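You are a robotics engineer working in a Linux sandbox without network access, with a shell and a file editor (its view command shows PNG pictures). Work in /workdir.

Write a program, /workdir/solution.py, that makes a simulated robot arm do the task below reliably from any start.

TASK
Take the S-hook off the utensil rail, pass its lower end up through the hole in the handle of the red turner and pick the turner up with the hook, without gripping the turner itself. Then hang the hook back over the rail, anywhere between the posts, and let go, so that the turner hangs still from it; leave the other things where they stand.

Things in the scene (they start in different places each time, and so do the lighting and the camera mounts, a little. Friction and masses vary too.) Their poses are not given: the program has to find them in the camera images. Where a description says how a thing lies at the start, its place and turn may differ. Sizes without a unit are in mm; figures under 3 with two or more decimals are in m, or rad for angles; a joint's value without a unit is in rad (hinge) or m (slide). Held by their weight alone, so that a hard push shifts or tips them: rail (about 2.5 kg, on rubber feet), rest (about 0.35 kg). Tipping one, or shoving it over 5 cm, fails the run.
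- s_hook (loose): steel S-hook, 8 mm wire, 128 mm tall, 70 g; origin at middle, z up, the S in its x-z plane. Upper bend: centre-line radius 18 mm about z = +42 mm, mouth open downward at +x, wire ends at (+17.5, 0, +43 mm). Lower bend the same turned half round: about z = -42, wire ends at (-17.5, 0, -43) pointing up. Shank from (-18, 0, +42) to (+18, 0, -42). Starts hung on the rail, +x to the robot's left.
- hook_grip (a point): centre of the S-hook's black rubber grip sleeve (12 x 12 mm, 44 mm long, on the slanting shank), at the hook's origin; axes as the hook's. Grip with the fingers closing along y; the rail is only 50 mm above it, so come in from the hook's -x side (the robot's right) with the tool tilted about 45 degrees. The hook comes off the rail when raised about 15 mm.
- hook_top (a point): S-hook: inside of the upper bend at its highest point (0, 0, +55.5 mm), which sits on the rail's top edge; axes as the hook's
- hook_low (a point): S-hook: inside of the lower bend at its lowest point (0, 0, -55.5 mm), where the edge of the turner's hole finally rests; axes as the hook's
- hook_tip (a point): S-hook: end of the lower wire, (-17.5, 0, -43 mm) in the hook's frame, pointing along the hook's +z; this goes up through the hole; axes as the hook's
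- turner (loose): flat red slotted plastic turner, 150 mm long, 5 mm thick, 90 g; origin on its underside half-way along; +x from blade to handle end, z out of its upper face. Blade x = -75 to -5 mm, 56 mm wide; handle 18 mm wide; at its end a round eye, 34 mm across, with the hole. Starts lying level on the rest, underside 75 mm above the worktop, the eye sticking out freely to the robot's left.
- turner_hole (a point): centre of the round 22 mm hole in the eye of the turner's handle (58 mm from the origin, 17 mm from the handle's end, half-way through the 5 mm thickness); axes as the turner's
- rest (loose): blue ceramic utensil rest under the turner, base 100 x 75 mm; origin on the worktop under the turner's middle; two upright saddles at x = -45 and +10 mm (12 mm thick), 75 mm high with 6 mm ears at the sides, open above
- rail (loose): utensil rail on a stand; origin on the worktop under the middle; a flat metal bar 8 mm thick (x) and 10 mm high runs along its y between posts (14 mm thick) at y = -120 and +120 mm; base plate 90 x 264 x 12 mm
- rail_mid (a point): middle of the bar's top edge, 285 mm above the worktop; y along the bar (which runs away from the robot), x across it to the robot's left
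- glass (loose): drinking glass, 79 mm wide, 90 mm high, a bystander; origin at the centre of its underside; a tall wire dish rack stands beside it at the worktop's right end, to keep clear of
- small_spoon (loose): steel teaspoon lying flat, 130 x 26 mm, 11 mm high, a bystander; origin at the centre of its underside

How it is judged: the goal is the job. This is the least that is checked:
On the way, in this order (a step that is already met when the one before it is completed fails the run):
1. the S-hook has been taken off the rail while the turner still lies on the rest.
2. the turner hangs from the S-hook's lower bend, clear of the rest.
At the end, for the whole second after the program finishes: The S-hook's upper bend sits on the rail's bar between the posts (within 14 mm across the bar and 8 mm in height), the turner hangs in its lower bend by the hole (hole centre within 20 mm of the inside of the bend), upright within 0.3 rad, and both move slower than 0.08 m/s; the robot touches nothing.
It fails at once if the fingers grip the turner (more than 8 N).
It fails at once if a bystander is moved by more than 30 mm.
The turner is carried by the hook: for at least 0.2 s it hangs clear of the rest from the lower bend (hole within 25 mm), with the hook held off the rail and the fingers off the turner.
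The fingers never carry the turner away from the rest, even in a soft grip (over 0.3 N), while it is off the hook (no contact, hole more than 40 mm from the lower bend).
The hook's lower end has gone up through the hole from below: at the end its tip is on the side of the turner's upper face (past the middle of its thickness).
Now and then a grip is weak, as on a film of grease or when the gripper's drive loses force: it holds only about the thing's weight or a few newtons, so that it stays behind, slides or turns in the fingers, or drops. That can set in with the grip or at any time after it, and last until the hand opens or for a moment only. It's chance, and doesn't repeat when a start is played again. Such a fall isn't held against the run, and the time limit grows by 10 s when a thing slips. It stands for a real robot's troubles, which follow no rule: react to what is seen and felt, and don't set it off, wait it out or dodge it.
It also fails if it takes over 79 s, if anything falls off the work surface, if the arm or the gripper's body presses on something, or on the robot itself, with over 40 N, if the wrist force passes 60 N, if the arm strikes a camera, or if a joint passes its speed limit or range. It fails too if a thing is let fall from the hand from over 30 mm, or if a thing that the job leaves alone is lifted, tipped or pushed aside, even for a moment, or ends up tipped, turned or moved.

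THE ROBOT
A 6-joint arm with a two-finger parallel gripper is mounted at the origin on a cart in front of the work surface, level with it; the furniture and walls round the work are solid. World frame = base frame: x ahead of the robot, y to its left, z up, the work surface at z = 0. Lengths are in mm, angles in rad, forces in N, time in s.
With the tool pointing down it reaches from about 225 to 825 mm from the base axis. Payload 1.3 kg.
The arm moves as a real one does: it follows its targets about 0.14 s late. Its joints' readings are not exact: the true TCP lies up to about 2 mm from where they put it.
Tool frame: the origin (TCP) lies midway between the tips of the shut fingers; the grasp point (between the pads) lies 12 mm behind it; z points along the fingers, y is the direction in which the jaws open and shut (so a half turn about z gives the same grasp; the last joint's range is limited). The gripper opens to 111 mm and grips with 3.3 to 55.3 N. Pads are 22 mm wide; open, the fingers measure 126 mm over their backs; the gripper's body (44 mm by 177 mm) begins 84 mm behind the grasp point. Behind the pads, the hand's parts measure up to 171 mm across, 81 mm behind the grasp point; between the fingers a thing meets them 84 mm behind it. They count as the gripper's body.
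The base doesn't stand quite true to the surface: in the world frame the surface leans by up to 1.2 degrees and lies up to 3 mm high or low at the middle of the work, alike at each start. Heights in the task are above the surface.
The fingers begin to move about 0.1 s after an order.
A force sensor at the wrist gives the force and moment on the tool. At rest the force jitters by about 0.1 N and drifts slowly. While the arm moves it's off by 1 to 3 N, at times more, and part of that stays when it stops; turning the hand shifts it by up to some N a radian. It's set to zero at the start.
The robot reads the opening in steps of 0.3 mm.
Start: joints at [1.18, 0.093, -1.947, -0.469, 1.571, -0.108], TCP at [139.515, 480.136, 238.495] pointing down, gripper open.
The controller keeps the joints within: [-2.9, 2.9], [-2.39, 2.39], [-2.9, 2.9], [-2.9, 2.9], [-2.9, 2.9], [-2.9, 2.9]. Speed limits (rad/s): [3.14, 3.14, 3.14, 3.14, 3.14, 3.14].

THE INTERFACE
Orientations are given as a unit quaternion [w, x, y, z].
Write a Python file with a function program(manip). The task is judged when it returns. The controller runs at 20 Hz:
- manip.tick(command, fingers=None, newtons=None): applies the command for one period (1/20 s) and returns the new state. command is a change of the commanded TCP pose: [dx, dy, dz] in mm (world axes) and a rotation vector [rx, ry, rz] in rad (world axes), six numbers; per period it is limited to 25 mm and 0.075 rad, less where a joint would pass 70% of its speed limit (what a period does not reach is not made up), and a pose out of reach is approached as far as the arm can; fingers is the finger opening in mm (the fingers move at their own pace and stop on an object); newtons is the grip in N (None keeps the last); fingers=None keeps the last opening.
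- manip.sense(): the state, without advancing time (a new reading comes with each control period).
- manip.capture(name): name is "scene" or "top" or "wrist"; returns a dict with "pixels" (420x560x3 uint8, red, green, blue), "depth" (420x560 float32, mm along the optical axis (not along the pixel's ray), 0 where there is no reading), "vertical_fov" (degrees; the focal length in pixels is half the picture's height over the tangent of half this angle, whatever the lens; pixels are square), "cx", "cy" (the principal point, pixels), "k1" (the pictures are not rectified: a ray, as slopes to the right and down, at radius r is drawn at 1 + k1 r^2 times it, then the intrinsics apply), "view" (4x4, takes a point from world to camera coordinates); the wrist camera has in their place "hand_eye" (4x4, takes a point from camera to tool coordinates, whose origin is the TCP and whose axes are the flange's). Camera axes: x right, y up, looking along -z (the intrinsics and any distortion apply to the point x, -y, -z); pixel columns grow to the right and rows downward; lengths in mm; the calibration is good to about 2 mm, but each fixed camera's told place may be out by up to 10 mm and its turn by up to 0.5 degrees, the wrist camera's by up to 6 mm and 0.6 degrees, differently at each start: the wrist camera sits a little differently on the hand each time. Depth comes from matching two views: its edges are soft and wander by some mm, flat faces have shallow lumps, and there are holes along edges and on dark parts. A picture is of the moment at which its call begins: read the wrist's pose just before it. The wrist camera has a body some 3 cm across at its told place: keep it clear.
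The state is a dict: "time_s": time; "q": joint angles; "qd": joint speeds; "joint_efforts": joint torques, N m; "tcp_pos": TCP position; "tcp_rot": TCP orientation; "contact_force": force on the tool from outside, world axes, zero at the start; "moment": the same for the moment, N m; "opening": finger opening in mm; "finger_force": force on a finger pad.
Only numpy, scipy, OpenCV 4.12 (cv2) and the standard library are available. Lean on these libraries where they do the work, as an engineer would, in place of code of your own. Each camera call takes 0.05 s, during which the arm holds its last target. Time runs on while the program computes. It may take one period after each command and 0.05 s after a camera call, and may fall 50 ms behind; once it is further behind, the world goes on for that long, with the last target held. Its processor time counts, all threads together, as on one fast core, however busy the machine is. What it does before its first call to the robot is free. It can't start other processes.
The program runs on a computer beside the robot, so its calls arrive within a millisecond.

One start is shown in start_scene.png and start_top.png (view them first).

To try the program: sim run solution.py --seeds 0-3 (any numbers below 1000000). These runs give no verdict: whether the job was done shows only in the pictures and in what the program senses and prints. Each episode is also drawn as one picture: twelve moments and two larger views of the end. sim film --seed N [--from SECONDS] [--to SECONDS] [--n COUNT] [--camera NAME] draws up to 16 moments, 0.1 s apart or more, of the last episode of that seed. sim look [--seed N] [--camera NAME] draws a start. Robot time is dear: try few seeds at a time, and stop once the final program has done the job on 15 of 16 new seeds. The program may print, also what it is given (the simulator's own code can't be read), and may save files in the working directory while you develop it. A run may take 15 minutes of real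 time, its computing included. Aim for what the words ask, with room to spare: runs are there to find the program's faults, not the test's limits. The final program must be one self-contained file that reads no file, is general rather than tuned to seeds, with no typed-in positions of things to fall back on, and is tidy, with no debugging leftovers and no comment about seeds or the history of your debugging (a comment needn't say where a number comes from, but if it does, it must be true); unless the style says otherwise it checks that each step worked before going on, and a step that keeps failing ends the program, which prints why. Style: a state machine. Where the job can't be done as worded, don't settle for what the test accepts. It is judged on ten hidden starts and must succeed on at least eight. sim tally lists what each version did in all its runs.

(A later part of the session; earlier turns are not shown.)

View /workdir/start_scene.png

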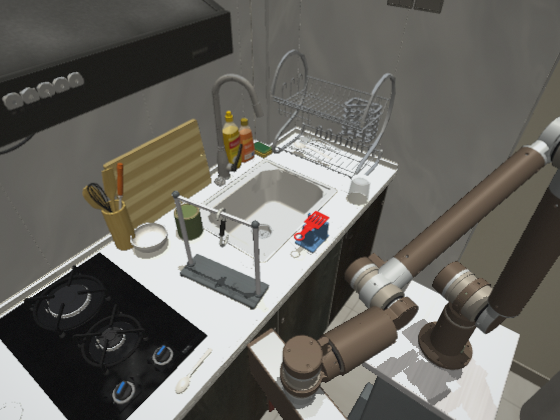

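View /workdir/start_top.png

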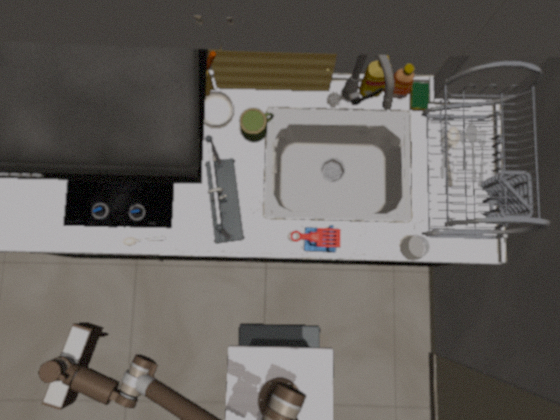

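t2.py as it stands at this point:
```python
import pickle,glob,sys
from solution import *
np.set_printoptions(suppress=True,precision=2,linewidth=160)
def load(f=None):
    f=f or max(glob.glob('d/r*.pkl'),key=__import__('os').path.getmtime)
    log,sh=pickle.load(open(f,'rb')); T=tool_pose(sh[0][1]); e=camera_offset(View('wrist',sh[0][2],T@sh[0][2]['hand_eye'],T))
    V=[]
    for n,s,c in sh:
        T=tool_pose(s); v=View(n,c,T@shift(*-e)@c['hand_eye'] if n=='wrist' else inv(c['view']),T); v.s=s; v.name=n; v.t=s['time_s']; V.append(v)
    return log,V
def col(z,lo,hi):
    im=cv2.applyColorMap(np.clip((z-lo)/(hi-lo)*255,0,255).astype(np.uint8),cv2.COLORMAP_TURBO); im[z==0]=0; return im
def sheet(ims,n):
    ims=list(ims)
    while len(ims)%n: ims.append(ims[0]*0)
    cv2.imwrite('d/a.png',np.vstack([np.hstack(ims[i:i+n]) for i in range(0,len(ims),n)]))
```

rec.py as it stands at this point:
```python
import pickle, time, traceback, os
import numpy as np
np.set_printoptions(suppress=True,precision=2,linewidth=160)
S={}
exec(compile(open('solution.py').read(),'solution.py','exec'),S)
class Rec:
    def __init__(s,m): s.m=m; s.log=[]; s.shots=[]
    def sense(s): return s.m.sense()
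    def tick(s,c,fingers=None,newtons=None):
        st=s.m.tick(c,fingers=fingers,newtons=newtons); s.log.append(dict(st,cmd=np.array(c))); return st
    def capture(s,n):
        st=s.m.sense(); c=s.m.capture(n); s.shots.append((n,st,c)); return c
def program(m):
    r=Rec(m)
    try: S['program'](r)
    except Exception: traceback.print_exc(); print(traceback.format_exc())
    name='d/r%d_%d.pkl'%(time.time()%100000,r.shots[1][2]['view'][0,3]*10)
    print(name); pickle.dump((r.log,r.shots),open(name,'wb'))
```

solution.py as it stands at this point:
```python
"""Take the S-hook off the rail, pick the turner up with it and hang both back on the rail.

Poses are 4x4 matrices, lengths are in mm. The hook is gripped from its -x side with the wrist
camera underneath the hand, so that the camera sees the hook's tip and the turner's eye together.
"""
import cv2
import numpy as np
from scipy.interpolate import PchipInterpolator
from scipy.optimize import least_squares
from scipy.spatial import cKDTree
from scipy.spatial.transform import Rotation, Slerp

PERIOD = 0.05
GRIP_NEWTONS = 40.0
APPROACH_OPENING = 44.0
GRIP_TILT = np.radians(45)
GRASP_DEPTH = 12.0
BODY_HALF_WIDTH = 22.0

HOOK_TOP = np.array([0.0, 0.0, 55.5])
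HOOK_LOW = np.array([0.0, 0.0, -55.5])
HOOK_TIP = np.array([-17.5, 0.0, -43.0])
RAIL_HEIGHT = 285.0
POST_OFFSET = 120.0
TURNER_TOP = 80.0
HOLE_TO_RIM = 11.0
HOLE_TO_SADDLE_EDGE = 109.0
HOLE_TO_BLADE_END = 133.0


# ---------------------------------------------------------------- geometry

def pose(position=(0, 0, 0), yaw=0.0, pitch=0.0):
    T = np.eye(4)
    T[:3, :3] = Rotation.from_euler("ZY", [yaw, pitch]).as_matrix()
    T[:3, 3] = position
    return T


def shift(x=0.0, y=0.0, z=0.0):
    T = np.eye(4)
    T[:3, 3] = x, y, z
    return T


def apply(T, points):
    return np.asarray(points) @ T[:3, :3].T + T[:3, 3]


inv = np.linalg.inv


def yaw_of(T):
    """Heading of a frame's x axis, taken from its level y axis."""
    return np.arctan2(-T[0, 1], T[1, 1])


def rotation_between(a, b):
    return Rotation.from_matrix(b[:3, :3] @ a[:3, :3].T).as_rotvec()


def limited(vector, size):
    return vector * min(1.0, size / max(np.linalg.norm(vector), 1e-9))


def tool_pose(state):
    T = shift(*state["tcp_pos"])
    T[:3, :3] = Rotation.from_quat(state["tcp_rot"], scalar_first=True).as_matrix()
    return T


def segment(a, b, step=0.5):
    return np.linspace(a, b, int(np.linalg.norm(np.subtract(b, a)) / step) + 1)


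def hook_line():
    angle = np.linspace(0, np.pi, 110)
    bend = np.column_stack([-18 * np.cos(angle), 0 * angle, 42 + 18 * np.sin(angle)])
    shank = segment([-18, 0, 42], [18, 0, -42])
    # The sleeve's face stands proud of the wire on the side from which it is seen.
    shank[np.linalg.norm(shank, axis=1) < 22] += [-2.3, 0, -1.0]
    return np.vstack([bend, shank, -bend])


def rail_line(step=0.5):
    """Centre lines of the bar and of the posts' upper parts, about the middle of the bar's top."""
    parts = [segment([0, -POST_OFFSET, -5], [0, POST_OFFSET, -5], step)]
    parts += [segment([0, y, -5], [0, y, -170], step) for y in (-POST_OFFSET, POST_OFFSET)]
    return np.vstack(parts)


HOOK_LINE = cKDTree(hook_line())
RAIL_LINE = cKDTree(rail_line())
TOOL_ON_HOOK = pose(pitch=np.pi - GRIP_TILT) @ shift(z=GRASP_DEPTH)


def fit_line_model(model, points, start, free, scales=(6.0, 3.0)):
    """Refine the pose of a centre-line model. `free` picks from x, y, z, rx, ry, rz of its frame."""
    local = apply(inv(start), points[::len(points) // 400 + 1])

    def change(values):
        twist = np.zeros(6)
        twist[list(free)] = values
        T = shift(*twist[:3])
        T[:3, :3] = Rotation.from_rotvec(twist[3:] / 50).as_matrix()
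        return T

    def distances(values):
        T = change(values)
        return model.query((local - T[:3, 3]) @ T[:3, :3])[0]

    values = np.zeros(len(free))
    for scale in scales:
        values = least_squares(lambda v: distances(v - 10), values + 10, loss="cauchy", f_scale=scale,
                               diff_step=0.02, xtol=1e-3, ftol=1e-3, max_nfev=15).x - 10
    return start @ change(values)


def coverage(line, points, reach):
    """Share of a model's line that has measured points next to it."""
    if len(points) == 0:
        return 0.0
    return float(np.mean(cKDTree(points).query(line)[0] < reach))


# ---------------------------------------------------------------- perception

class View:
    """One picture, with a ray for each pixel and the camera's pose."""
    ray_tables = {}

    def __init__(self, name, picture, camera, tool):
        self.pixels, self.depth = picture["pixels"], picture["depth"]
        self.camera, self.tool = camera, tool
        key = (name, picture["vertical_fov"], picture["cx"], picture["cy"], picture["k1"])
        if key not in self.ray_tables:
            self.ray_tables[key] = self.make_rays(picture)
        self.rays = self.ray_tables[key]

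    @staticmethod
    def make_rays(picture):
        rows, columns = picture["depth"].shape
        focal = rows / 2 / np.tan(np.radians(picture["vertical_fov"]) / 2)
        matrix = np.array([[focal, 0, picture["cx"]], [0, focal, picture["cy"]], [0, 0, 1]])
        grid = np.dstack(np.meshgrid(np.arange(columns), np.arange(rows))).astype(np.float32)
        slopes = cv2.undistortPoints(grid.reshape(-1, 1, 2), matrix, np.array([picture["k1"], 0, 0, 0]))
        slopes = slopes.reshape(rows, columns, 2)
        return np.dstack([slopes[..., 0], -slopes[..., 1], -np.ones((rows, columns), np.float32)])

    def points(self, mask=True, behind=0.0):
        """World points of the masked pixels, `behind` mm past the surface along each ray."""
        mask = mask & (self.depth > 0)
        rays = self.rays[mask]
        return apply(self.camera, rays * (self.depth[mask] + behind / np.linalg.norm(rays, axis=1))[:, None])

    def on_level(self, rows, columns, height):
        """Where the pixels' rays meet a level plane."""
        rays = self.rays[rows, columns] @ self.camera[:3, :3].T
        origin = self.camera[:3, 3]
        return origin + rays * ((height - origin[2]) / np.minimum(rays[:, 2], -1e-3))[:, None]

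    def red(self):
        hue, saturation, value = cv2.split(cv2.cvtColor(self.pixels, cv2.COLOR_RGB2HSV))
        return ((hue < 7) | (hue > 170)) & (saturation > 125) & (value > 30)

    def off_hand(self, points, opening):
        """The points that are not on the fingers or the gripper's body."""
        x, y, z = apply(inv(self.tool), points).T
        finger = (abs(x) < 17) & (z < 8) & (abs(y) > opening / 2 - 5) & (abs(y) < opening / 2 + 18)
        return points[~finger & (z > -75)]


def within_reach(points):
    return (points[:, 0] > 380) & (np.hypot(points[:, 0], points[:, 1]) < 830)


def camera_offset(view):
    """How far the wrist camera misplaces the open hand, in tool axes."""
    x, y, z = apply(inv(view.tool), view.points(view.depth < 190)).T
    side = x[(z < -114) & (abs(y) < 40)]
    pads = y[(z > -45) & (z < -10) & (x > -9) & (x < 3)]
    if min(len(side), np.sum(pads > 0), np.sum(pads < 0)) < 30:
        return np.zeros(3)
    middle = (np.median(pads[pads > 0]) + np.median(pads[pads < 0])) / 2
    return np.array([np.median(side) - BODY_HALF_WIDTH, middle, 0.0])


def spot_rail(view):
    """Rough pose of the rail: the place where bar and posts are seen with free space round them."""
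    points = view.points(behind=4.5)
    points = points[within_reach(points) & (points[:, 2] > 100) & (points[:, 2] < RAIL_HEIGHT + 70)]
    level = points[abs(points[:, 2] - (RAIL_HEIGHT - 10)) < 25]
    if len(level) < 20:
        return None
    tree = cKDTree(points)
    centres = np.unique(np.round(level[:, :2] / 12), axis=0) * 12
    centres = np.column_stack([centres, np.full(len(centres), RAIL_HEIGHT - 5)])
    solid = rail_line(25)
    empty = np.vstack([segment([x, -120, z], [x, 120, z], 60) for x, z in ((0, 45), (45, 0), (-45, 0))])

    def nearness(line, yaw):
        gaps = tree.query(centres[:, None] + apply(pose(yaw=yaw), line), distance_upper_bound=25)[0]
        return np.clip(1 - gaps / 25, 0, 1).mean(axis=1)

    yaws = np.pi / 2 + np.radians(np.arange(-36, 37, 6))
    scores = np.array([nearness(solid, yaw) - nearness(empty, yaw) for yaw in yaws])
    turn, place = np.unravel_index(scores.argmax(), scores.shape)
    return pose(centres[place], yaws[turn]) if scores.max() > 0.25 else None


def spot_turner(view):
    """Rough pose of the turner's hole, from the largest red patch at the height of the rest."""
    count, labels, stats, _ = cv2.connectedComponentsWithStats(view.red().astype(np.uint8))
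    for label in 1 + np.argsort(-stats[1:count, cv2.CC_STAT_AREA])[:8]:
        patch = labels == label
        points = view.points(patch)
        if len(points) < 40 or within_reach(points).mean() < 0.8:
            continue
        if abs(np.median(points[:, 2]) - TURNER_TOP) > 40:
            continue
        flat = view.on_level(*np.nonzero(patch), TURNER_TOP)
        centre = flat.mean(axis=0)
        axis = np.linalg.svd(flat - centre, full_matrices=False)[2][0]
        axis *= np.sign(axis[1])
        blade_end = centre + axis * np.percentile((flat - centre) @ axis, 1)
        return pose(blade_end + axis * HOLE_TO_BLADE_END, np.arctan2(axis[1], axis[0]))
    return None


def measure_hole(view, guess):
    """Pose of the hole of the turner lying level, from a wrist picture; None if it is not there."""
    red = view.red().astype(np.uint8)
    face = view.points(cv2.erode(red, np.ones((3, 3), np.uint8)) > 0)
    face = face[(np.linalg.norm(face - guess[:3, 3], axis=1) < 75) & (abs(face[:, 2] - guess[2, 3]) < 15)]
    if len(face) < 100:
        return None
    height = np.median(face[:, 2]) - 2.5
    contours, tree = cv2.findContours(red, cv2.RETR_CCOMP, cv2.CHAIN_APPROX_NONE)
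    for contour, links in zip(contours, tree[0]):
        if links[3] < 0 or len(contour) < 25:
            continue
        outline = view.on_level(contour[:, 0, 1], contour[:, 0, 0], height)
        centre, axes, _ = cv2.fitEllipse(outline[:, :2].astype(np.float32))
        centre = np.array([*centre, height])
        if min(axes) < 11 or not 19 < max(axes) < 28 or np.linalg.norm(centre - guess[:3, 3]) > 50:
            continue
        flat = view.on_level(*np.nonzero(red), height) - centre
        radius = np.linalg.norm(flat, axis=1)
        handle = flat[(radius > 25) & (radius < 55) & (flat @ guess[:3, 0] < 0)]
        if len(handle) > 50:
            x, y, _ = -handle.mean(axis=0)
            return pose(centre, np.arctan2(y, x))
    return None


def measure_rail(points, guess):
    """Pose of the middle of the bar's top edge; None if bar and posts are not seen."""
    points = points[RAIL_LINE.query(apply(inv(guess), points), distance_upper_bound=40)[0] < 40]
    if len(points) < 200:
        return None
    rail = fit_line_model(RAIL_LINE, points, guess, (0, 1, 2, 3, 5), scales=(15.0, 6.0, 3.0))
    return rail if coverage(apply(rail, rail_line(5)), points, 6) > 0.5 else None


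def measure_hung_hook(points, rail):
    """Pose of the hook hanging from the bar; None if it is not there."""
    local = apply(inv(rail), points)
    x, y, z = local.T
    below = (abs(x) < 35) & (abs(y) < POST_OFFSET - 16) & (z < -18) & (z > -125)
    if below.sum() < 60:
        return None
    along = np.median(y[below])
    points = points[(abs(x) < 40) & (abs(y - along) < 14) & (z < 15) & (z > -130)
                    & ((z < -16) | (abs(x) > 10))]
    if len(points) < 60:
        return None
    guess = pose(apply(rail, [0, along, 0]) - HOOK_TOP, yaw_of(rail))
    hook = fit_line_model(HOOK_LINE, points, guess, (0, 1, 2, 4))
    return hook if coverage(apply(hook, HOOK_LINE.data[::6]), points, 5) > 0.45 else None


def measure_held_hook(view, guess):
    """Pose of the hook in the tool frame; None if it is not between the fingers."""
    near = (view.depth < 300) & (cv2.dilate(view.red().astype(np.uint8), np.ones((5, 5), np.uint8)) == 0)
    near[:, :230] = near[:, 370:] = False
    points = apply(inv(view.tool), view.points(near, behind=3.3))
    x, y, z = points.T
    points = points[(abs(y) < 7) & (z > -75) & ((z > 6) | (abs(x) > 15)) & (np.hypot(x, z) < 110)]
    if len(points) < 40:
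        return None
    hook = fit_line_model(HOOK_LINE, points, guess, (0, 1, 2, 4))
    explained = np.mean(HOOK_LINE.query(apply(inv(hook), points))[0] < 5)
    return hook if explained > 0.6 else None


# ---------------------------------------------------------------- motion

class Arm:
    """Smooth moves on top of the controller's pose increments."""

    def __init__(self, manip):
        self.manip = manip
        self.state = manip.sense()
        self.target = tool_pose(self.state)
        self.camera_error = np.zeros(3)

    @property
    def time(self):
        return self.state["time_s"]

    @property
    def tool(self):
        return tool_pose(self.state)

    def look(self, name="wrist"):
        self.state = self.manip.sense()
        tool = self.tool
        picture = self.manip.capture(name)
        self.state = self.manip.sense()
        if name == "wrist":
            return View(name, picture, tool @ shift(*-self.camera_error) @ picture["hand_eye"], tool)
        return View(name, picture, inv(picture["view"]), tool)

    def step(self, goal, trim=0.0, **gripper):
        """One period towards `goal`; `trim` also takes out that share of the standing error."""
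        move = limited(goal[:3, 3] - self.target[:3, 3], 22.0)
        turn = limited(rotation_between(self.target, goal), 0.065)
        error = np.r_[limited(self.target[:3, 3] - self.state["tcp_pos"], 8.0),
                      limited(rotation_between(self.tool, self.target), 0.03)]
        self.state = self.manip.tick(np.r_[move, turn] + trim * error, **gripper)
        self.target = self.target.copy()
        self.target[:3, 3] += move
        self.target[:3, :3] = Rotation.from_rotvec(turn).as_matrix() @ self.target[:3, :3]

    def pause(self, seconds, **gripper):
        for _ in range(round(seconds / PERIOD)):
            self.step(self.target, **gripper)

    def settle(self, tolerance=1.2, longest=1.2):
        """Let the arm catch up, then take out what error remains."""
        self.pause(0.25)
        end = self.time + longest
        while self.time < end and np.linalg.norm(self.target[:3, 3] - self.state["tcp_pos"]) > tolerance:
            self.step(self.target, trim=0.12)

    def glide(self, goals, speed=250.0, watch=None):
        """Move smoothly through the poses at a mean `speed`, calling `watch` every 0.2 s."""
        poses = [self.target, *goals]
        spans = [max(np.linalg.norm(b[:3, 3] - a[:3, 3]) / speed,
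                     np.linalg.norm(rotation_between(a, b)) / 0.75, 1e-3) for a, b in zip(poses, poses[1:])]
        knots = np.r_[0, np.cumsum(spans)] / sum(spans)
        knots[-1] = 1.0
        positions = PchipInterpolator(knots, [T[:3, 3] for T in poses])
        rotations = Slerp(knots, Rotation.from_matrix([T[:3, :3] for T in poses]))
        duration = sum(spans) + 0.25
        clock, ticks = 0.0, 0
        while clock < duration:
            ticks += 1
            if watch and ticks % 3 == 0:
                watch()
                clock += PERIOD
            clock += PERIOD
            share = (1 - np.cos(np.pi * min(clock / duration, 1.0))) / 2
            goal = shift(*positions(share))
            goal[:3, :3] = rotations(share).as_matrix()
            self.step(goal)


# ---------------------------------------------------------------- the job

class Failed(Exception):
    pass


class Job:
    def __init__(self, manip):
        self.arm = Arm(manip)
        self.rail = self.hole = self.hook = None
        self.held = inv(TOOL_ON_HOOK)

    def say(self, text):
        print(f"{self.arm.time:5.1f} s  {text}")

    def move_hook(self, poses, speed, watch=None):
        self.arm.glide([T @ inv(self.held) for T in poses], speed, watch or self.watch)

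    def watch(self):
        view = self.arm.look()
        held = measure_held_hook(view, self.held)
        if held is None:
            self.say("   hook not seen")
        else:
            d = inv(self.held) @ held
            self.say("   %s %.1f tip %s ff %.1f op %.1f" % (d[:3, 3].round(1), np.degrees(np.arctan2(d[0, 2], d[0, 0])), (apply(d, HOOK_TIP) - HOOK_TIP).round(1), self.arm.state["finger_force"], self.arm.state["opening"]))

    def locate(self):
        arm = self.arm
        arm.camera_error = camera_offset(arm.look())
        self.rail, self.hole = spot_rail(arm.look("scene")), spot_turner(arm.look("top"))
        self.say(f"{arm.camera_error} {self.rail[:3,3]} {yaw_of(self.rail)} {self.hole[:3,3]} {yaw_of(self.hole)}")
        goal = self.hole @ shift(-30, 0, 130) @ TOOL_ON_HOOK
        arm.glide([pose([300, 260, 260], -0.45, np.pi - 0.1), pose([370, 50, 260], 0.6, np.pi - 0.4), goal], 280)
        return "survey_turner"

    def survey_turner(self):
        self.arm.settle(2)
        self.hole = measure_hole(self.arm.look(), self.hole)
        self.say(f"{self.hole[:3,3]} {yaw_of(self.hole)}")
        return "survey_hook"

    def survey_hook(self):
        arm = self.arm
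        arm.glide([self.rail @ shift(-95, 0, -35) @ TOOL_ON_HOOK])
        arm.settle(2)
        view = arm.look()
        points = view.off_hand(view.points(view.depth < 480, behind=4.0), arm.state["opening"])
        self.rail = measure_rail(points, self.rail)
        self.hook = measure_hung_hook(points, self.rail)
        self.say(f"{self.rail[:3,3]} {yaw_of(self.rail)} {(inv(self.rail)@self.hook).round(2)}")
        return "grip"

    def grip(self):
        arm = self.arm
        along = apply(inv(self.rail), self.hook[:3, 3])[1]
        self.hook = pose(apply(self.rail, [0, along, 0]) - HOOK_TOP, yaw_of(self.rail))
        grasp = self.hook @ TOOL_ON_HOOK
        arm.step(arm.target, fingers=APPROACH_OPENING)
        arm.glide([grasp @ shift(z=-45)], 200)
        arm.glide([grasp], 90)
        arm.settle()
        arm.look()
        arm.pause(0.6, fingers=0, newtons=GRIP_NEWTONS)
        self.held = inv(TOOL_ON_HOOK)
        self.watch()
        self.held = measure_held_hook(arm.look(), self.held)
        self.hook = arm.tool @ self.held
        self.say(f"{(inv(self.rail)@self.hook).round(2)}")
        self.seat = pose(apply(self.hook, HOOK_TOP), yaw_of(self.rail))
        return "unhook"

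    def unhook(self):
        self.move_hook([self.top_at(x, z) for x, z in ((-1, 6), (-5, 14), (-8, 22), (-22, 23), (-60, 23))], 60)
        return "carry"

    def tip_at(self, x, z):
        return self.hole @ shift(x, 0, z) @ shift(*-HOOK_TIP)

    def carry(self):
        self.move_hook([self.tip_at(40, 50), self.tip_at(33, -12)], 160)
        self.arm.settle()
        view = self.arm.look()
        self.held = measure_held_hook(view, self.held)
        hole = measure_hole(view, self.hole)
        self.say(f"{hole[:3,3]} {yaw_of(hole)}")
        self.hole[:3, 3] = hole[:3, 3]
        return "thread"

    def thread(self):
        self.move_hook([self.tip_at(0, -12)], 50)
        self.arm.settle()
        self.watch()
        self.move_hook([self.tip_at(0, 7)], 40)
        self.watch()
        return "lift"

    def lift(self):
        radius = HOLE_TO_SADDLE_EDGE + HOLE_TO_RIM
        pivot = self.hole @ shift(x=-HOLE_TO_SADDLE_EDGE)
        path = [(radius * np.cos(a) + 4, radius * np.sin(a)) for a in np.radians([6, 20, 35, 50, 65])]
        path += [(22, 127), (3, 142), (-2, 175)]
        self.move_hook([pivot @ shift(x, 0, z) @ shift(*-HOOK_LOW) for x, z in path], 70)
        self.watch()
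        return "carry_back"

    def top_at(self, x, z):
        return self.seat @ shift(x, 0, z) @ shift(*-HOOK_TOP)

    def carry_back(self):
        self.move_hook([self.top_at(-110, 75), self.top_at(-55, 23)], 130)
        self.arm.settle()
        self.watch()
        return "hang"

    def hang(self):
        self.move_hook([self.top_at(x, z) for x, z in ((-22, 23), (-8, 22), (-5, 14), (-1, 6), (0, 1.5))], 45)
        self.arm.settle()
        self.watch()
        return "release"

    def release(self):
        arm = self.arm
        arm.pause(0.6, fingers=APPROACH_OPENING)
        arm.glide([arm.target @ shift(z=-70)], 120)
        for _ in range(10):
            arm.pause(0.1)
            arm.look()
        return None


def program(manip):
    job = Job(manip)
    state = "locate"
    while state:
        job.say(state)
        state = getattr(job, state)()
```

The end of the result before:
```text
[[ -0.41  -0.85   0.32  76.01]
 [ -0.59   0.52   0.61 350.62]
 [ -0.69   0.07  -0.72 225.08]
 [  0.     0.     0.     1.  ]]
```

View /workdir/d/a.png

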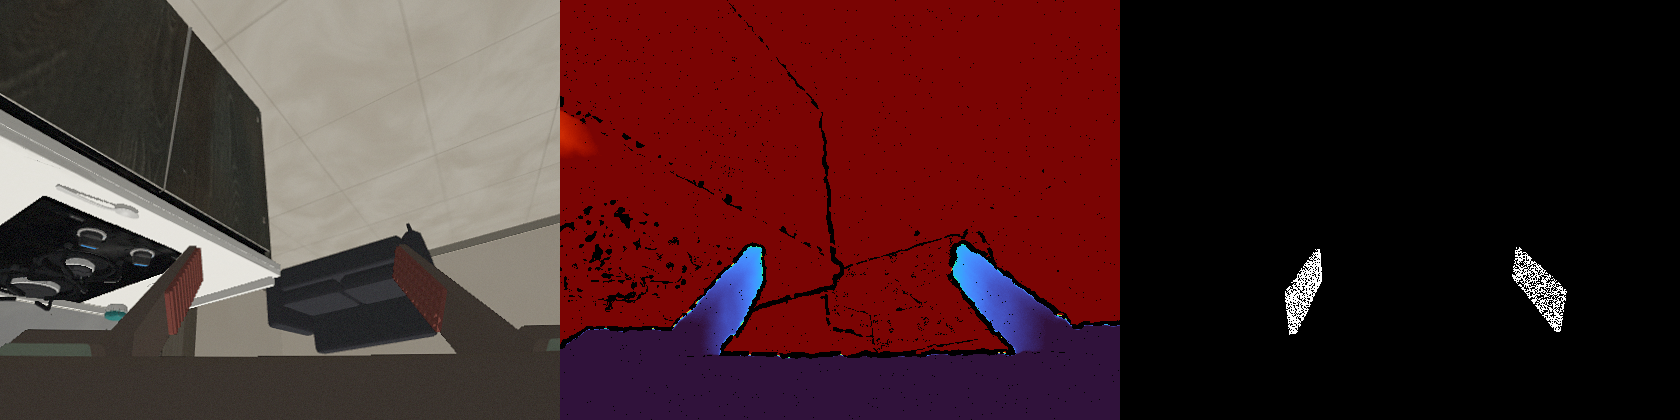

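```bash
cd /workdir; python3 - <<'E'
from t2 import *
log,V=load()
for s in log[::4]: print(round(s['time_s'],2),s['tcp_pos'],s['cmd'][:3],s['cmd'][3:]*100,s['q'],s['qd'])
E
```

```text
0.26 [140.69 474.75 233.87] [ 0.12 -0.11  0.03] [-0.01 -0.    0.09] [ 1.18  0.09 -1.95 -0.46  1.57 -0.11] [-0.  0. -0. -0.  0.  0.]
0.46 [140.45 474.92 234.66] [ 1.11 -1.04  0.23] [-0.05 -0.02  0.79] [ 1.18  0.09 -1.95 -0.46  1.57 -0.12] [-0.   -0.02 -0.   -0.02  0.01 -0.13]
0.66 [142.92 474.44 238.3 ] [ 2.06 -1.97  0.43] [-0.09 -0.04  1.49] [ 1.17  0.08 -1.95 -0.46  1.57 -0.16] [-0.07 -0.05  0.    0.    0.   -0.3 ]
0.86 [152.42 469.87 243.88] [ 2.94 -2.91  0.61] [-0.13 -0.05  2.16] [ 1.15  0.07 -1.95 -0.46  1.57 -0.24] [-0.12 -0.08 -0.03  0.05 -0.02 -0.49]
1.06 [164.16 458.36 246.39] [ 3.7  -3.86  0.77] [-0.17 -0.07  2.79] [ 1.12  0.05 -1.97 -0.45  1.57 -0.35] [-0.17 -0.11 -0.06  0.06 -0.03 -0.66]
1.26 [178.99 442.99 249.52] [ 4.33 -4.83  0.89] [-0.2  -0.08  3.38] [ 1.08  0.03 -1.98 -0.43  1.56 -0.5 ] [-0.22 -0.13 -0.08  0.07 -0.04 -0.83]
1.46 [195.84 424.09 253.14] [ 4.8  -5.78  0.95] [-0.23 -0.09  3.92] [ 1.03 -0.   -2.   -0.42  1.55 -0.69] [-0.26 -0.16 -0.1   0.06 -0.05 -1.  ]
1.66 [215.15 401.08 257.02] [ 5.08 -6.7   0.93] [-0.26 -0.11  4.39] [ 0.97 -0.03 -2.02 -0.41  1.54 -0.9 ] [-0.31 -0.18 -0.11  0.05 -0.05 -1.15]
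1.86 [235.57 374.39 260.84] [ 5.16 -7.57  0.82] [-0.29 -0.12  4.79] [ 0.91 -0.07 -2.04 -0.4   1.53 -1.15] [-0.36 -0.19 -0.13  0.03 -0.06 -1.25]
2.06 [256.35 344.2  264.21] [ 5.05 -8.35  0.61] [-0.31 -0.12  5.11] [ 0.83 -0.11 -2.07 -0.4   1.52 -1.42] [-0.4  -0.2  -0.16  0.   -0.05 -1.39]
2.26 [275.89 310.13 265.87] [ 4.74 -9.02  0.28] [-0.32 -0.13  5.36] [ 0.75 -0.15 -2.1  -0.4   1.51 -1.71] [-0.45 -0.21 -0.18 -0.05 -0.04 -1.5 ]
2.46 [295.29 274.24 267.22] [  4.11 -10.11   0.  ] [ 0.12 -1.59  5.29] [ 0.65 -0.2  -2.15 -0.42  1.5  -2.01] [-0.48 -0.25 -0.3  -0.27 -0.04 -1.56]
2.66 [311.97 233.65 267.45] [  3.38 -11.54   0.  ] [ 0.12 -1.61  5.35] [ 0.55 -0.26 -2.23 -0.51  1.5  -2.34] [-0.6  -0.35 -0.46 -0.52  0.   -1.68]
2.86 [326.1  187.81 267.7 ] [  3.08 -11.78   0.  ] [ 0.12 -1.6   5.33] [ 0.41 -0.33 -2.32 -0.61  1.53 -2.69] [-0.75 -0.32 -0.43 -0.51  0.17 -1.76]
3.06 [325.36 175.26 267.85] [  3.24 -10.84   0.  ] [ 0.12 -1.57  5.22] [ 0.38 -0.37 -2.39 -0.71  1.52 -2.88] [ 0.41 -0.12 -0.29 -0.48 -0.23 -0.3 ]
3.26 [302.21 206.09 267.68] [ 3.77 -8.88  0.  ] [ 0.11 -1.51  5.03] [ 0.5  -0.39 -2.44 -0.81  1.49 -2.9 ] [ 0.68 -0.09 -0.27 -0.46 -0.26  0.  ]
3.46 [273.95 235.23 267.74] [ 4.44 -6.92 -0.58] [ 1.71 -0.92  4.57] [ 0.64 -0.4  -2.5  -0.9   1.44 -2.9 ] [ 0.65 -0.07 -0.29 -0.53 -0.12  0.  ]
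3.66 [242.97 262.48 265.52] [ 4.77 -6.   -1.78] [ 1.58 -0.85  4.24] [ 0.76 -0.41 -2.56 -1.03  1.44 -2.9 ] [ 0.52 -0.   -0.37 -0.74  0.04 -0.  ]
3.86 [212.22 284.46 260.91] [ 4.8  -5.   -2.41] [ 1.43 -0.77  3.83] [ 0.86 -0.39 -2.64 -1.2   1.44 -2.9 ] [ 0.48  0.19 -0.4  -0.93  0.03  0.  ]
4.06 [183.08 301.73 251.58] [ 4.55 -4.01 -2.59] [ 1.26 -0.68  3.37] [ 0.95 -0.34 -2.72 -1.4   1.45 -2.9 ] [ 0.44  0.39 -0.39 -1.08  0.02 -0.  ]
4.26 [156.35 314.65 241.24] [ 4.06 -3.08 -2.43] [ 1.06 -0.57  2.85] [ 1.03 -0.24 -2.79 -1.63  1.45 -2.9 ] [ 0.39  0.6  -0.36 -1.22  0.   -0.  ]
4.46 [132.92 323.88 231.33] [ 3.38 -2.24 -2.04] [ 0.85 -0.46  2.28] [ 1.1  -0.1  -2.86 -1.88  1.45 -2.9 ] [ 0.33  0.76 -0.3  -1.26 -0.    0.  ]
4.66 [114.95 333.54 226.88] [ 2.55 -1.51 -1.54] [ 0.63 -0.34  1.68] [ 1.16  0.02 -2.89 -2.06  1.45 -2.9 ] [ 0.26  0.43 -0.04 -0.61 -0.02  0.  ]
4.86 [102.86 343.62 227.  ] [ 1.62 -0.88 -0.96] [ 0.39 -0.21  1.05] [ 1.21  0.09 -2.89 -2.16  1.45 -2.9 ] [ 0.18  0.29 -0.   -0.39 -0.01  0.  ]
5.06 [ 95.48 349.4  226.04] [ 0.62 -0.33 -0.37] [ 0.15 -0.08  0.4 ] [ 1.23  0.14 -2.89 -2.22  1.45 -2.9 ] [ 0.1   0.19 -0.02 -0.22 -0.03 -0.  ]
5.26 [ 92.62 350.46 223.06] [0. 0. 0.] [0. 0. 0.] [ 1.24  0.16 -2.9  -2.25  1.44 -2.9 ] [ 0.02  0.06 -0.01 -0.05 -0.01  0.02]
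5.46 [ 92.34 350.19 221.83] [ 0.66 -0.69 -0.03] [-0.   -0.05  0.36] [ 1.25  0.17 -2.9  -2.25  1.44 -2.9 ] [ 0.01  0.01 -0.    0.   -0.01  0.01]
5.66 [ 90.55 350.41 221.66] [ 0.66 -0.69 -0.03] [ 0.   -0.05  0.36] [ 1.25  0.17 -2.9  -2.25  1.44 -2.9 ] [ 0.04 -0.   -0.    0.03 -0.01  0.  ]
5.86 [ 87.59 350.43 221.22] [ 0.67 -0.69 -0.03] [ 0.   -0.05  0.36] [ 1.26  0.16 -2.9  -2.24  1.44 -2.9 ] [ 0.05 -0.05 -0.    0.04 -0.01  0.  ]
6.06 [ 84.47 350.5  222.73] [ 0.67 -0.69 -0.03] [ 0.   -0.05  0.36] [ 1.27  0.15 -2.9  -2.23  1.43 -2.9 ] [ 0.05 -0.05 -0.    0.04 -0.01 -0.  ]
6.26 [ 81.39 350.57 223.79] [ 0.67 -0.68 -0.04] [ 0.   -0.05  0.36] [ 1.28  0.14 -2.9  -2.23  1.43 -2.9 ] [ 0.05 -0.04 -0.    0.04 -0.01 -0.  ]
6.46 [ 78.32 350.61 224.56] [ 0.67 -0.68 -0.04] [ 0.   -0.05  0.36] [ 1.29  0.13 -2.9  -2.22  1.43 -2.9 ] [ 0.05 -0.04  0.    0.04 -0.01  0.  ]
```

```bash
cd /workdir; sed -i 's/pose(\[300, 260, 260\], -0.45, np.pi - 0.1), pose(\[370, 50, 260\], 0.6, np.pi - 0.4)/pose([300, 260, 260], 3.3, np.pi), pose([370, 50, 260], 2.3, np.pi - 0.3)/' solution.py; sed -i 's/traceback.print_exc(); //' rec.py; sim run rec.py --seeds 0
```

```text
seed 0: ran (8.29 s, 0.14 s of it while the program computed)
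  peaks (forces smoothed over 0.04 s; joint_speed as a share of its limit): {'wrist_N': 1.3, 'joint_speed': 0.33}
  printed:
      0.0 s  locate
      0.2 s  [-2.81  2.88  0.  ] [648. 216. 280.] 1.361356816555577 [491.12 -44.43  80.  ] 1.5520375606709327
      4.6 s  survey_turner
      5.4 s  [488.01 -45.96  80.53] 1.5524208010252118
      5.4 s  survey_hook
    Traceback (most recent call last):
    ValueError: not enough values to unpack (expected 2, got 0)
    
    During handling of the above exception, another exception occurred:
    
    Traceback (most recent call last):
      File "/workdir/rec.py", line 15, in program
        try: S['program'](r)
             ~~~~~~~~~~~~^^^
      File "solution.py", line 505, in program
        state = getattr(job, state)()
      File "solution.py", line 418, in survey_hook
        self.hook = measure_hung_hook(points, self.rail)
                    ~~~~~~~~~~~~~~~~~^^^^^^^^^^^^^^^^^^^
      File "solution.py", line 267, in measure_hung_hook
        local = apply(inv(rail), points)
                      ~~~^^^^^^
    numpy.linalg.LinAlgError: 0-dimensional array given. Array must be at least two-dimensional
    
    d/r16391_4276.pkl
seed 0 drawn, picture: /workdir/pics/film_7_0.png
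1 run
```

```bash
cd /workdir; python3 - <<'E'
from t2 import *
log,V=load(); v=V[-1]; print(v.tool)
sheet([V[-2].pixels[...,::-1],v.pixels[...,::-1],col(v.depth,100,400)],3)
for s in log[-50::2]: print(round(s['time_s'],2),s['tcp_pos'],s['cmd'][:3])
E
```

View /workdir/d/a.png

```text
[[ -0.15  -0.98   0.14 628.92]
 [ -0.69   0.21   0.69 132.96]
 [ -0.71   0.    -0.71 236.66]
 [  0.     0.     0.     1.  ]]
4.37 [482.12 -56.9  209.41] [ 1.3  -0.78 -0.75]
4.47 [485.83 -58.83 207.53] [ 0.63 -0.37 -0.36]
4.57 [488.04 -59.97 206.47] [ 0.02 -0.01 -0.01]
4.67 [489.02 -60.37 206.17] [0. 0. 0.]
4.77 [489.37 -60.47 206.18] [0. 0. 0.]
4.87 [489.48 -60.48 206.19] [ 0.15 -0.66 -0.56]
4.97 [490.05 -61.19 205.88] [ 0.12 -0.63 -0.55]
5.07 [490.61 -62.56 205.07] [ 0.03 -0.48 -0.48]
5.17 [490.36 -63.48 203.82] [ 0.03 -0.35 -0.35]
5.27 [490.32 -64.25 202.97] [ 0.05 -0.25 -0.22]
5.42 [490.33 -65.   202.21] [0.57 0.81 0.14]
5.52 [490.69 -64.66 202.26] [2.81 3.98 0.71]
5.62 [494.94 -61.03 203.65] [4.86 6.88 1.22]
5.72 [504.03 -51.14 206.93] [6.6  9.34 1.66]
5.82 [516.89 -36.03 211.24] [ 7.9  11.19  1.99]
5.92 [531.21 -15.94 214.61] [ 8.69 12.31  2.18]
6.02 [547.73   7.25 218.7 ] [ 8.91 12.62  2.24]
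6.12 [563.33  32.56 220.99] [ 8.55 12.11  2.15]
6.22 [578.68  57.59 222.86] [ 7.63 10.81  1.92]
6.32 [594.79  80.63 227.24] [6.22 8.81 1.56]
6.42 [608.04 101.79 230.5 ] [4.4  6.23 1.1 ]
6.52 [617.62 121.08 233.22] [2.29 3.24 0.57]
6.62 [624.22 130.22 234.92] [0.16 0.22 0.04]
6.72 [627.15 134.41 236.09] [0. 0. 0.]
6.82 [628.56 133.53 236.53] [0. 0. 0.]
```

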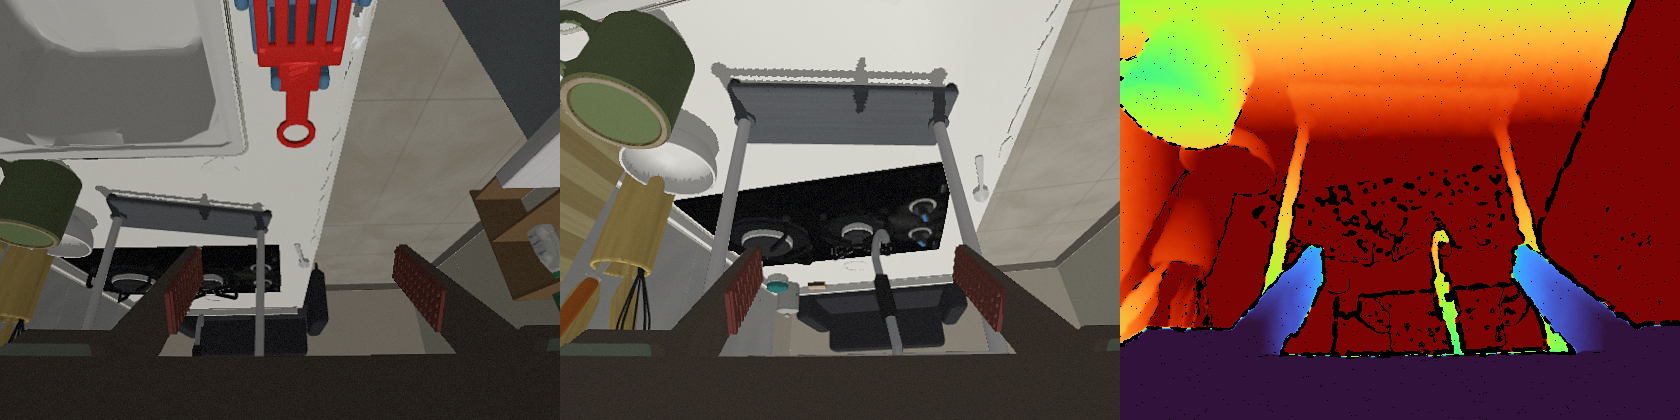

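```bash
cd /workdir; sed -i 's/self.rail @ shift(-95, 0, -35)/self.rail @ shift(-75, 0, 15)/' solution.py; sim run rec.py --seeds 0
```

```text
seed 0: stopped at 27.86 s: the program stopped with an error, or used up its computing time (27.86 s, 0.06 s of it while the program computed)
  peaks (forces smoothed over 0.04 s; joint_speed as a share of its limit): {'wrist_N': 2.63, 'joint_speed': 0.32}
  printed:
    Traceback (most recent call last):
      File "/workdir/rec.py", line 18, in program
        print(name); pickle.dump((r.log,r.shots),open(name,'wb'))
                     ~~~~~~~~~~~^^^^^^^^^^^^^^^^^^^^^^^^^^^^^^^^^
    OSError: [Errno 27] File too large
      0.0 s  locate
      0.1 s  [-2.81  2.88  0.  ] [648. 216. 280.] 1.361356816555577 [491.06 -44.43  80.  ] 1.5527990489627344
      4.5 s  survey_turner
      5.3 s  [487.96 -45.9   80.47] 1.5544556698264884
      5.3 s  survey_hook
      7.0 s  [649.26 224.28 287.56] 1.3175073153143493 [[  1.     0.    -0.01   2.33]
     [ -0.     1.    -0.02  30.78]
     [  0.01   0.02   1.   -55.6 ]
     [  0.     0.     0.     1.  ]]
      7.0 s  grip
      9.4 s     [ 0.  -0.9  0.8] 0.4 tip [-0.3 -0.9  1. ] ff 39.9 op 11.6
      9.5 s  [[  1.    -0.     0.01   0.48]
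     [  0.     1.    -0.02  31.99]
     [ -0.01   0.02   1.   -55.  ]
     [  0.     0.     0.     1.  ]]
      9.5 s  unhook
      9.6 s     [0.  0.2 0.1] -0.1 tip [0.1 0.2 0.1] ff 39.9 op 11.6
      9.8 s     [ 0.   0.1 -0. ] -0.2 tip [ 0.1  0.1 -0.1] ff 39.9 op 11.6
     10.0 s     [0.  0.2 0.1] -0.2 tip [0.2 0.2 0. ] ff 39.9 op 11.6
     10.2 s     [0.2 0.1 0.1] -0.0 tip [0.2 0.1 0.1] ff 39.9 op 11.6
     10.4 s     [0.  0.2 0.3] -0.1 tip [0.1 0.2 0.3] ff 39.9 op 11.6
     10.6 s     [ 0.  -0.1 -0.2] 0.2 tip [-0.1 -0.1 -0.1] ff 39.9 op 11.6
     10.8 s     [ 0.2  0.2 -0.7] 0.1 tip [ 0.1  0.2 -0.6] ff 39.9 op 11.6
     11.0 s     [-0.   0.3 -0.1] 0.0 tip [-0.1  0.3 -0.1] ff 39.9 op 11.6
     11.1 s  carry
     11.2 s     [ 0.   0.  -0.2] 0.1 tip [-0.1  0.  -0.2] ff 39.9 op 11.6
     11.4 s     [ 0.  -0.   0.2] -0.1 tip [ 0.1 -0.   0.2] ff 39.9 op 11.6
     11.6 s     [ 0.2  0.1 -0.3] 0.3 tip [-0.1  0.1 -0.2] ff 39.9 op 11.6
     11.8 s     [ 0.   0.3 -0.1] -0.1 tip [ 0.1  0.3 -0.1] ff 39.9 op 11.6
     12.0 s     [-0.   0.2  0.1] -0.2 tip [0.2 0.2 0. ] ff 39.9 op 11.6
     12.2 s     [-0.1  0.2 -0. ] -0.0 tip [-0.1  0.2 -0.1] ff 39.9 op 11.6
     12.4 s     [-0.1  0.1  0. ] -0.2 tip [ 0.1  0.1 -0. ] ff 39.9 op 11.6
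     12.6 s     [-0.1  0.1  0.4] 0.1 tip [-0.1  0.1  0.4] ff 39.9 op 11.6
     12.8 s     [ 0.1 -0.1 -0.1] -0.1 tip [ 0.1 -0.1 -0.1] ff 39.9 op 11.6
     13.0 s     [-0.1  0.1 -0.3] -0.1 tip [ 0.   0.1 -0.3] ff 39.9 op 11.6
     13.5 s  [486.29 -46.78  79.95] 1.5517383762187662
     13.5 s  thread
     13.6 s     [ 0.   0.3 -0.1] -0.1 tip [ 0.1  0.3 -0.1] ff 39.9 op 11.6
     13.8 s     [ 0.1  0.1 -1. ] 0.2 tip [-0.   0.1 -0.9] ff 39.9 op 11.6
     14.0 s     [ 0.5  0.1 -1.7] -0.4 tip [ 0.8  0.1 -1.8] ff 39.9 op 11.6
     14.2 s     [-0.2  0.2  1.4] -0.6 tip [0.3 0.2 1.2] ff 39.9 op 11.6
     14.4 s     [-0.   0.2 -0.3] 0.1 tip [-0.1  0.2 -0.2] ff 39.9 op 11.6
     14.8 s     [ 0.2  0.2 -0.3] -0.1 tip [ 0.3  0.2 -0.3] ff 39.9 op 11.6
     14.9 s     hook not seen
     15.1 s     [-0.2  0.3  0. ] -0.1 tip [-0.1  0.3  0. ] ff 39.9 op 11.6
     15.3 s     [-0.2  0.3  0.8] -0.1 tip [-0.1  0.3  0.8] ff 39.9 op 11.6
     15.5 s     [ 0.5  0.2 -1.8] -0.6 tip [ 0.9  0.2 -2. ] ff 39.9 op 11.6
     15.6 s     [ 0.4  0.1 -1. ] -0.0 tip [ 0.4  0.1 -1. ] ff 39.9 op 11.6
     15.6 s  lift
     15.8 s     [ 0.4 -0.1 -1.3] -0.0 tip [ 0.4 -0.1 -1.4] ff 39.9 op 11.6
     16.0 s     [ 0.4 -0.  -1.5] -0.1 tip [ 0.5 -0.  -1.5] ff 39.9 op 11.6
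     16.2 s     [ 0.1  0.  -0.2] -0.1 tip [ 0.2  0.  -0.3] ff 39.9 op 11.6
     16.4 s     [ 0.3  0.  -1.6] -0.2 tip [ 0.5  0.  -1.6] ff 39.9 op 11.6
     16.6 s     [ 0.3  0.1 -0.8] -0.2 tip [ 0.5  0.1 -0.9] ff 39.9 op 11.6
     16.8 s     [ 0.2  0.2 -0.2] -0.1 tip [ 0.2  0.2 -0.2] ff 39.9 op 11.6
     17.0 s     [ 0.2  0.  -0.8] -0.2 tip [ 0.4  0.  -0.9] ff 39.9 op 11.6
     17.2 s     [ 0.2  0.1 -0.9] 0.1 tip [ 0.2  0.1 -0.9] ff 39.9 op 11.6
     17.4 s     [ 0.1  0.1 -0.3] -0.0 tip [ 0.1  0.1 -0.3] ff 39.9 op 11.6
     17.6 s     [-0.   0.  -0.5] -0.3 tip [ 0.2  0.  -0.6] ff 39.9 op 11.6
     17.8 s     [ 0.   0.1 -0.2] -0.3 tip [ 0.2  0.1 -0.2] ff 39.9 op 11.6
     18.0 s     [ 0.1  0.1 -0.6] -0.2 tip [ 0.2  0.1 -0.6] ff 39.9 op 11.6
     18.2 s     [ 0.1 -0.  -0.4] -0.3 tip [ 0.3 -0.  -0.4] ff 39.9 op 11.6
     18.4 s     [ 0.4  0.1 -1.2] -0.1 tip [ 0.4  0.1 -1.2] ff 39.9 op 11.6
     18.6 s     [-0.   0.2 -0.4] -0.4 tip [ 0.3  0.2 -0.6] ff 39.9 op 11.6
     18.8 s     [ 0.3 -0.1 -0.7] 0.0 tip [ 0.3 -0.1 -0.7] ff 39.9 op 11.6
     19.0 s     [ 0.2 -0.  -0.7] -0.4 tip [ 0.5 -0.  -0.8] ff 39.9 op 11.6
     19.2 s     [ 0.   0.1 -0.8] -0.3 tip [ 0.3  0.1 -0.9] ff 39.9 op 11.6
     19.3 s     [ 0.2 -0.1 -0.8] -0.1 tip [ 0.3 -0.1 -0.8] ff 39.9 op 11.6
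     19.3 s  carry_back
     19.5 s     [ 0.4  0.  -0.6] -0.2 tip [ 0.6  0.  -0.7] ff 39.9 op 11.6
     19.7 s     [ 0.3 -0.1 -0.3] -0.3 tip [ 0.4 -0.1 -0.4] ff 39.9 op 11.6
     19.9 s     [ 0.1  0.2 -0.3] -0.5 tip [ 0.5  0.2 -0.4] ff 39.9 op 11.6
     20.1 s     [ 0.3  0.1 -0.9] -0.1 tip [ 0.3  0.1 -0.9] ff 39.9 op 11.6
     20.3 s     [ 0.2 -0.  -0.8] -0.1 tip [ 0.3 -0.  -0.8] ff 39.9 op 11.6
     20.5 s     [ 0.3  0.1 -0.9] -0.1 tip [ 0.4  0.1 -0.9] ff 39.9 op 11.6
     20.7 s     [ 0.3  0.1 -0.8] -0.3 tip [ 0.5  0.1 -0.9] ff 39.9 op 11.6
     20.9 s     [ 0.3  0.1 -1.1] -0.2 tip [ 0.4  0.1 -1.1] ff 39.9 op 11.6
     21.1 s     [ 0.3  0.1 -0.4] -0.3 tip [ 0.5  0.1 -0.5] ff 39.9 op 11.6
     21.3 s     [ 0.1 -0.  -0.2] -0.1 tip [ 0.2 -0.  -0.2] ff 39.9 op 11.6
     21.5 s     [ 0.3 -0.1 -0.1] -0.1 tip [ 0.3 -0.1 -0.2] ff 39.9 op 11.6
     21.7 s     [ 0.4  0.1 -1.2] -0.3 tip [ 0.6  0.1 -1.3] ff 39.9 op 11.6
     21.9 s     [ 0.3 -0.  -1.4] -0.3 tip [ 0.5 -0.  -1.4] ff 39.9 op 11.6
     22.1 s     [ 0.1  0.1 -0.3] -0.4 tip [ 0.3  0.1 -0.4] ff 39.9 op 11.6
     22.3 s     [ 0.4  0.  -0.8] -0.1 tip [ 0.5  0.  -0.9] ff 39.9 op 11.6
     22.5 s     [ 0.4 -0.  -0.8] -0.0 tip [ 0.4 -0.  -0.8] ff 39.9 op 11.6
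     22.8 s     [ 0.5 -0.1 -1.4] -0.0 tip [ 0.6 -0.1 -1.4] ff 39.9 op 11.6
     22.8 s  hang
     23.0 s     [ 0.3 -0.  -0.7] -0.3 tip [ 0.5 -0.  -0.8] ff 39.9 op 11.6
     23.2 s     [ 0.3  0.1 -0.9] -0.2 tip [ 0.5  0.1 -0.9] ff 39.9 op 11.6
     23.4 s     [ 0.5  0.1 -1.4] 0.0 tip [ 0.5  0.1 -1.4] ff 39.9 op 11.6
     23.6 s     [ 0.7  0.  -1.5] -0.2 tip [ 0.9  0.  -1.5] ff 39.9 op 11.6
     23.8 s     [ 0.6  0.1 -1.7] 0.2 tip [ 0.5  0.1 -1.6] ff 39.9 op 11.6
     24.0 s     [ 0.3 -0.1 -0.7] -0.1 tip [ 0.4 -0.1 -0.7] ff 39.9 op 11.6
     24.2 s     [ 0.4  0.2 -0.3] -0.2 tip [ 0.5  0.2 -0.3] ff 39.9 op 11.6
     24.4 s     [ 0.7  0.  -0.2] 0.4 tip [ 0.4  0.  -0.1] ff 39.9 op 11.6
     24.6 s     [ 0.4  0.1 -0.6] -0.1 tip [ 0.5  0.1 -0.6] ff 39.9 op 11.6
     24.9 s     [ 0.3  0.2 -0.9] -0.3 tip [ 0.6  0.2 -1. ] ff 39.9 op 11.6
     24.9 s  release
    d/r16464_4276.pkl
seed 0 drawn, picture: /workdir/pics/film_8_0.png
1 run
```

View /workdir/pics/film_8_0.png

```bash
cd /workdir; ls -la d; sim film --seed 0 --from 13 --to 27.5 --n 16 --camera wrist
```

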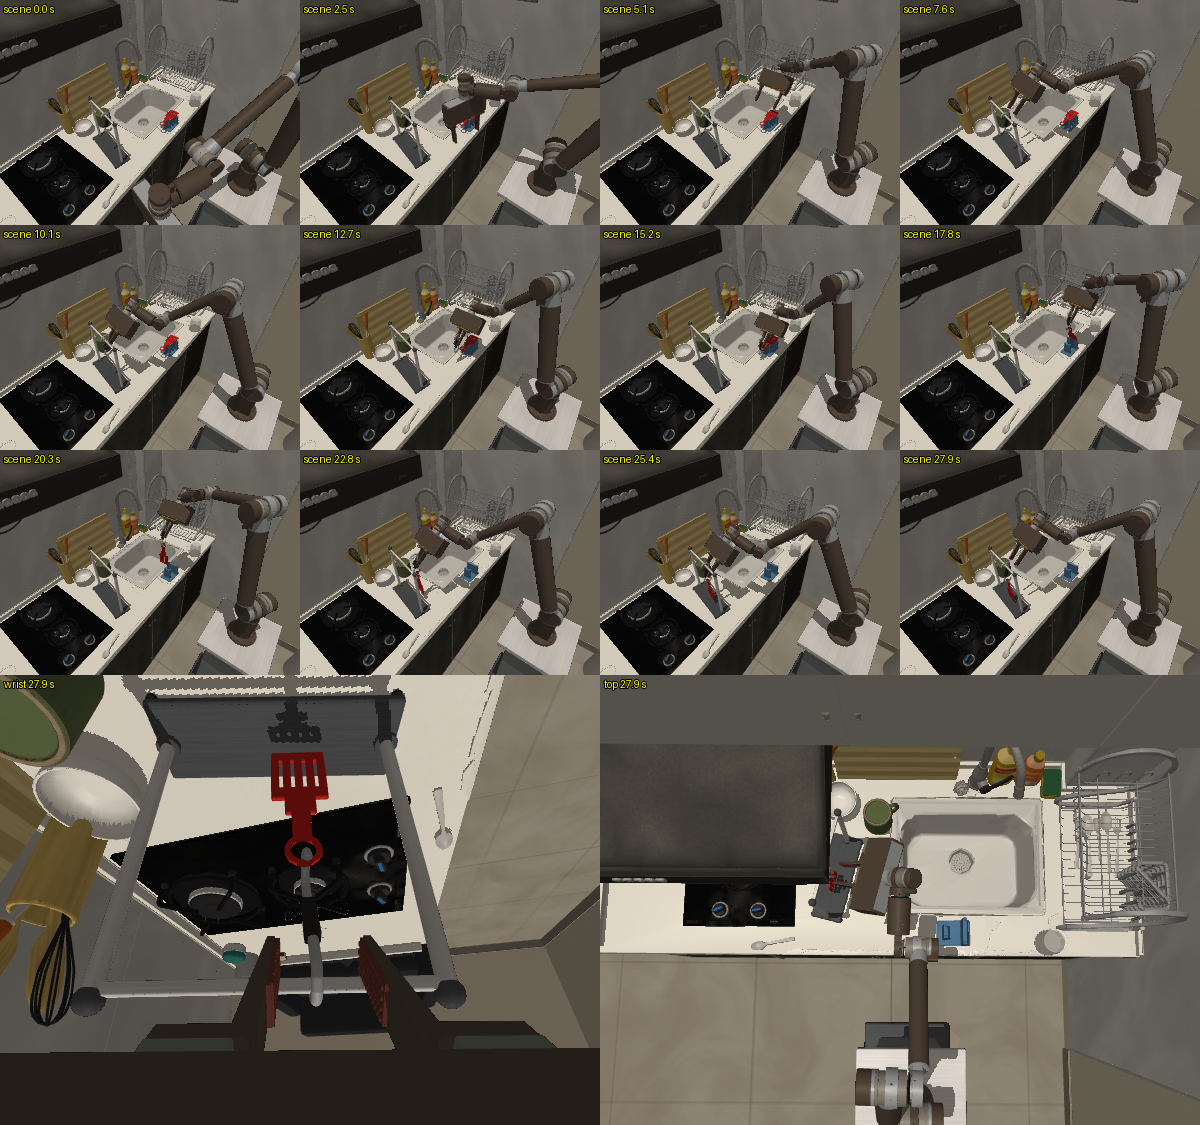

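```text
total 121516
drwxr-xr-x 2 agent agent     4096 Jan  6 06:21 .
drwxr-xr-x 4 agent agent     4096 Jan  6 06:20 ..
-rw-r--r-- 1 agent agent   938502 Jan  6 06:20 a.png
-rw-r--r-- 1 agent agent 21612640 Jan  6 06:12 e1.pkl
-rw-r--r-- 1 agent agent  6664717 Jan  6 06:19 r16352_4276.pkl
-rw-r--r-- 1 agent agent  8314324 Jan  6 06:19 r16391_4276.pkl
-rw-r--r-- 1 agent agent 67108864 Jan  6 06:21 r16464_4276.pkl
-rw-r--r-- 1 agent agent  4940984 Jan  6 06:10 start_1799215827227.pkl
-rw-r--r-- 1 agent agent  4940984 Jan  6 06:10 start_1799215827255.pkl
-rw-r--r-- 1 agent agent  4940984 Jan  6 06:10 start_1799215827386.pkl
-rw-r--r-- 1 agent agent  4940984 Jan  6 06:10 start_1799215827389.pkl
picture: /workdir/pics/part_0_0.png
```

View /workdir/pics/part_0_0.png

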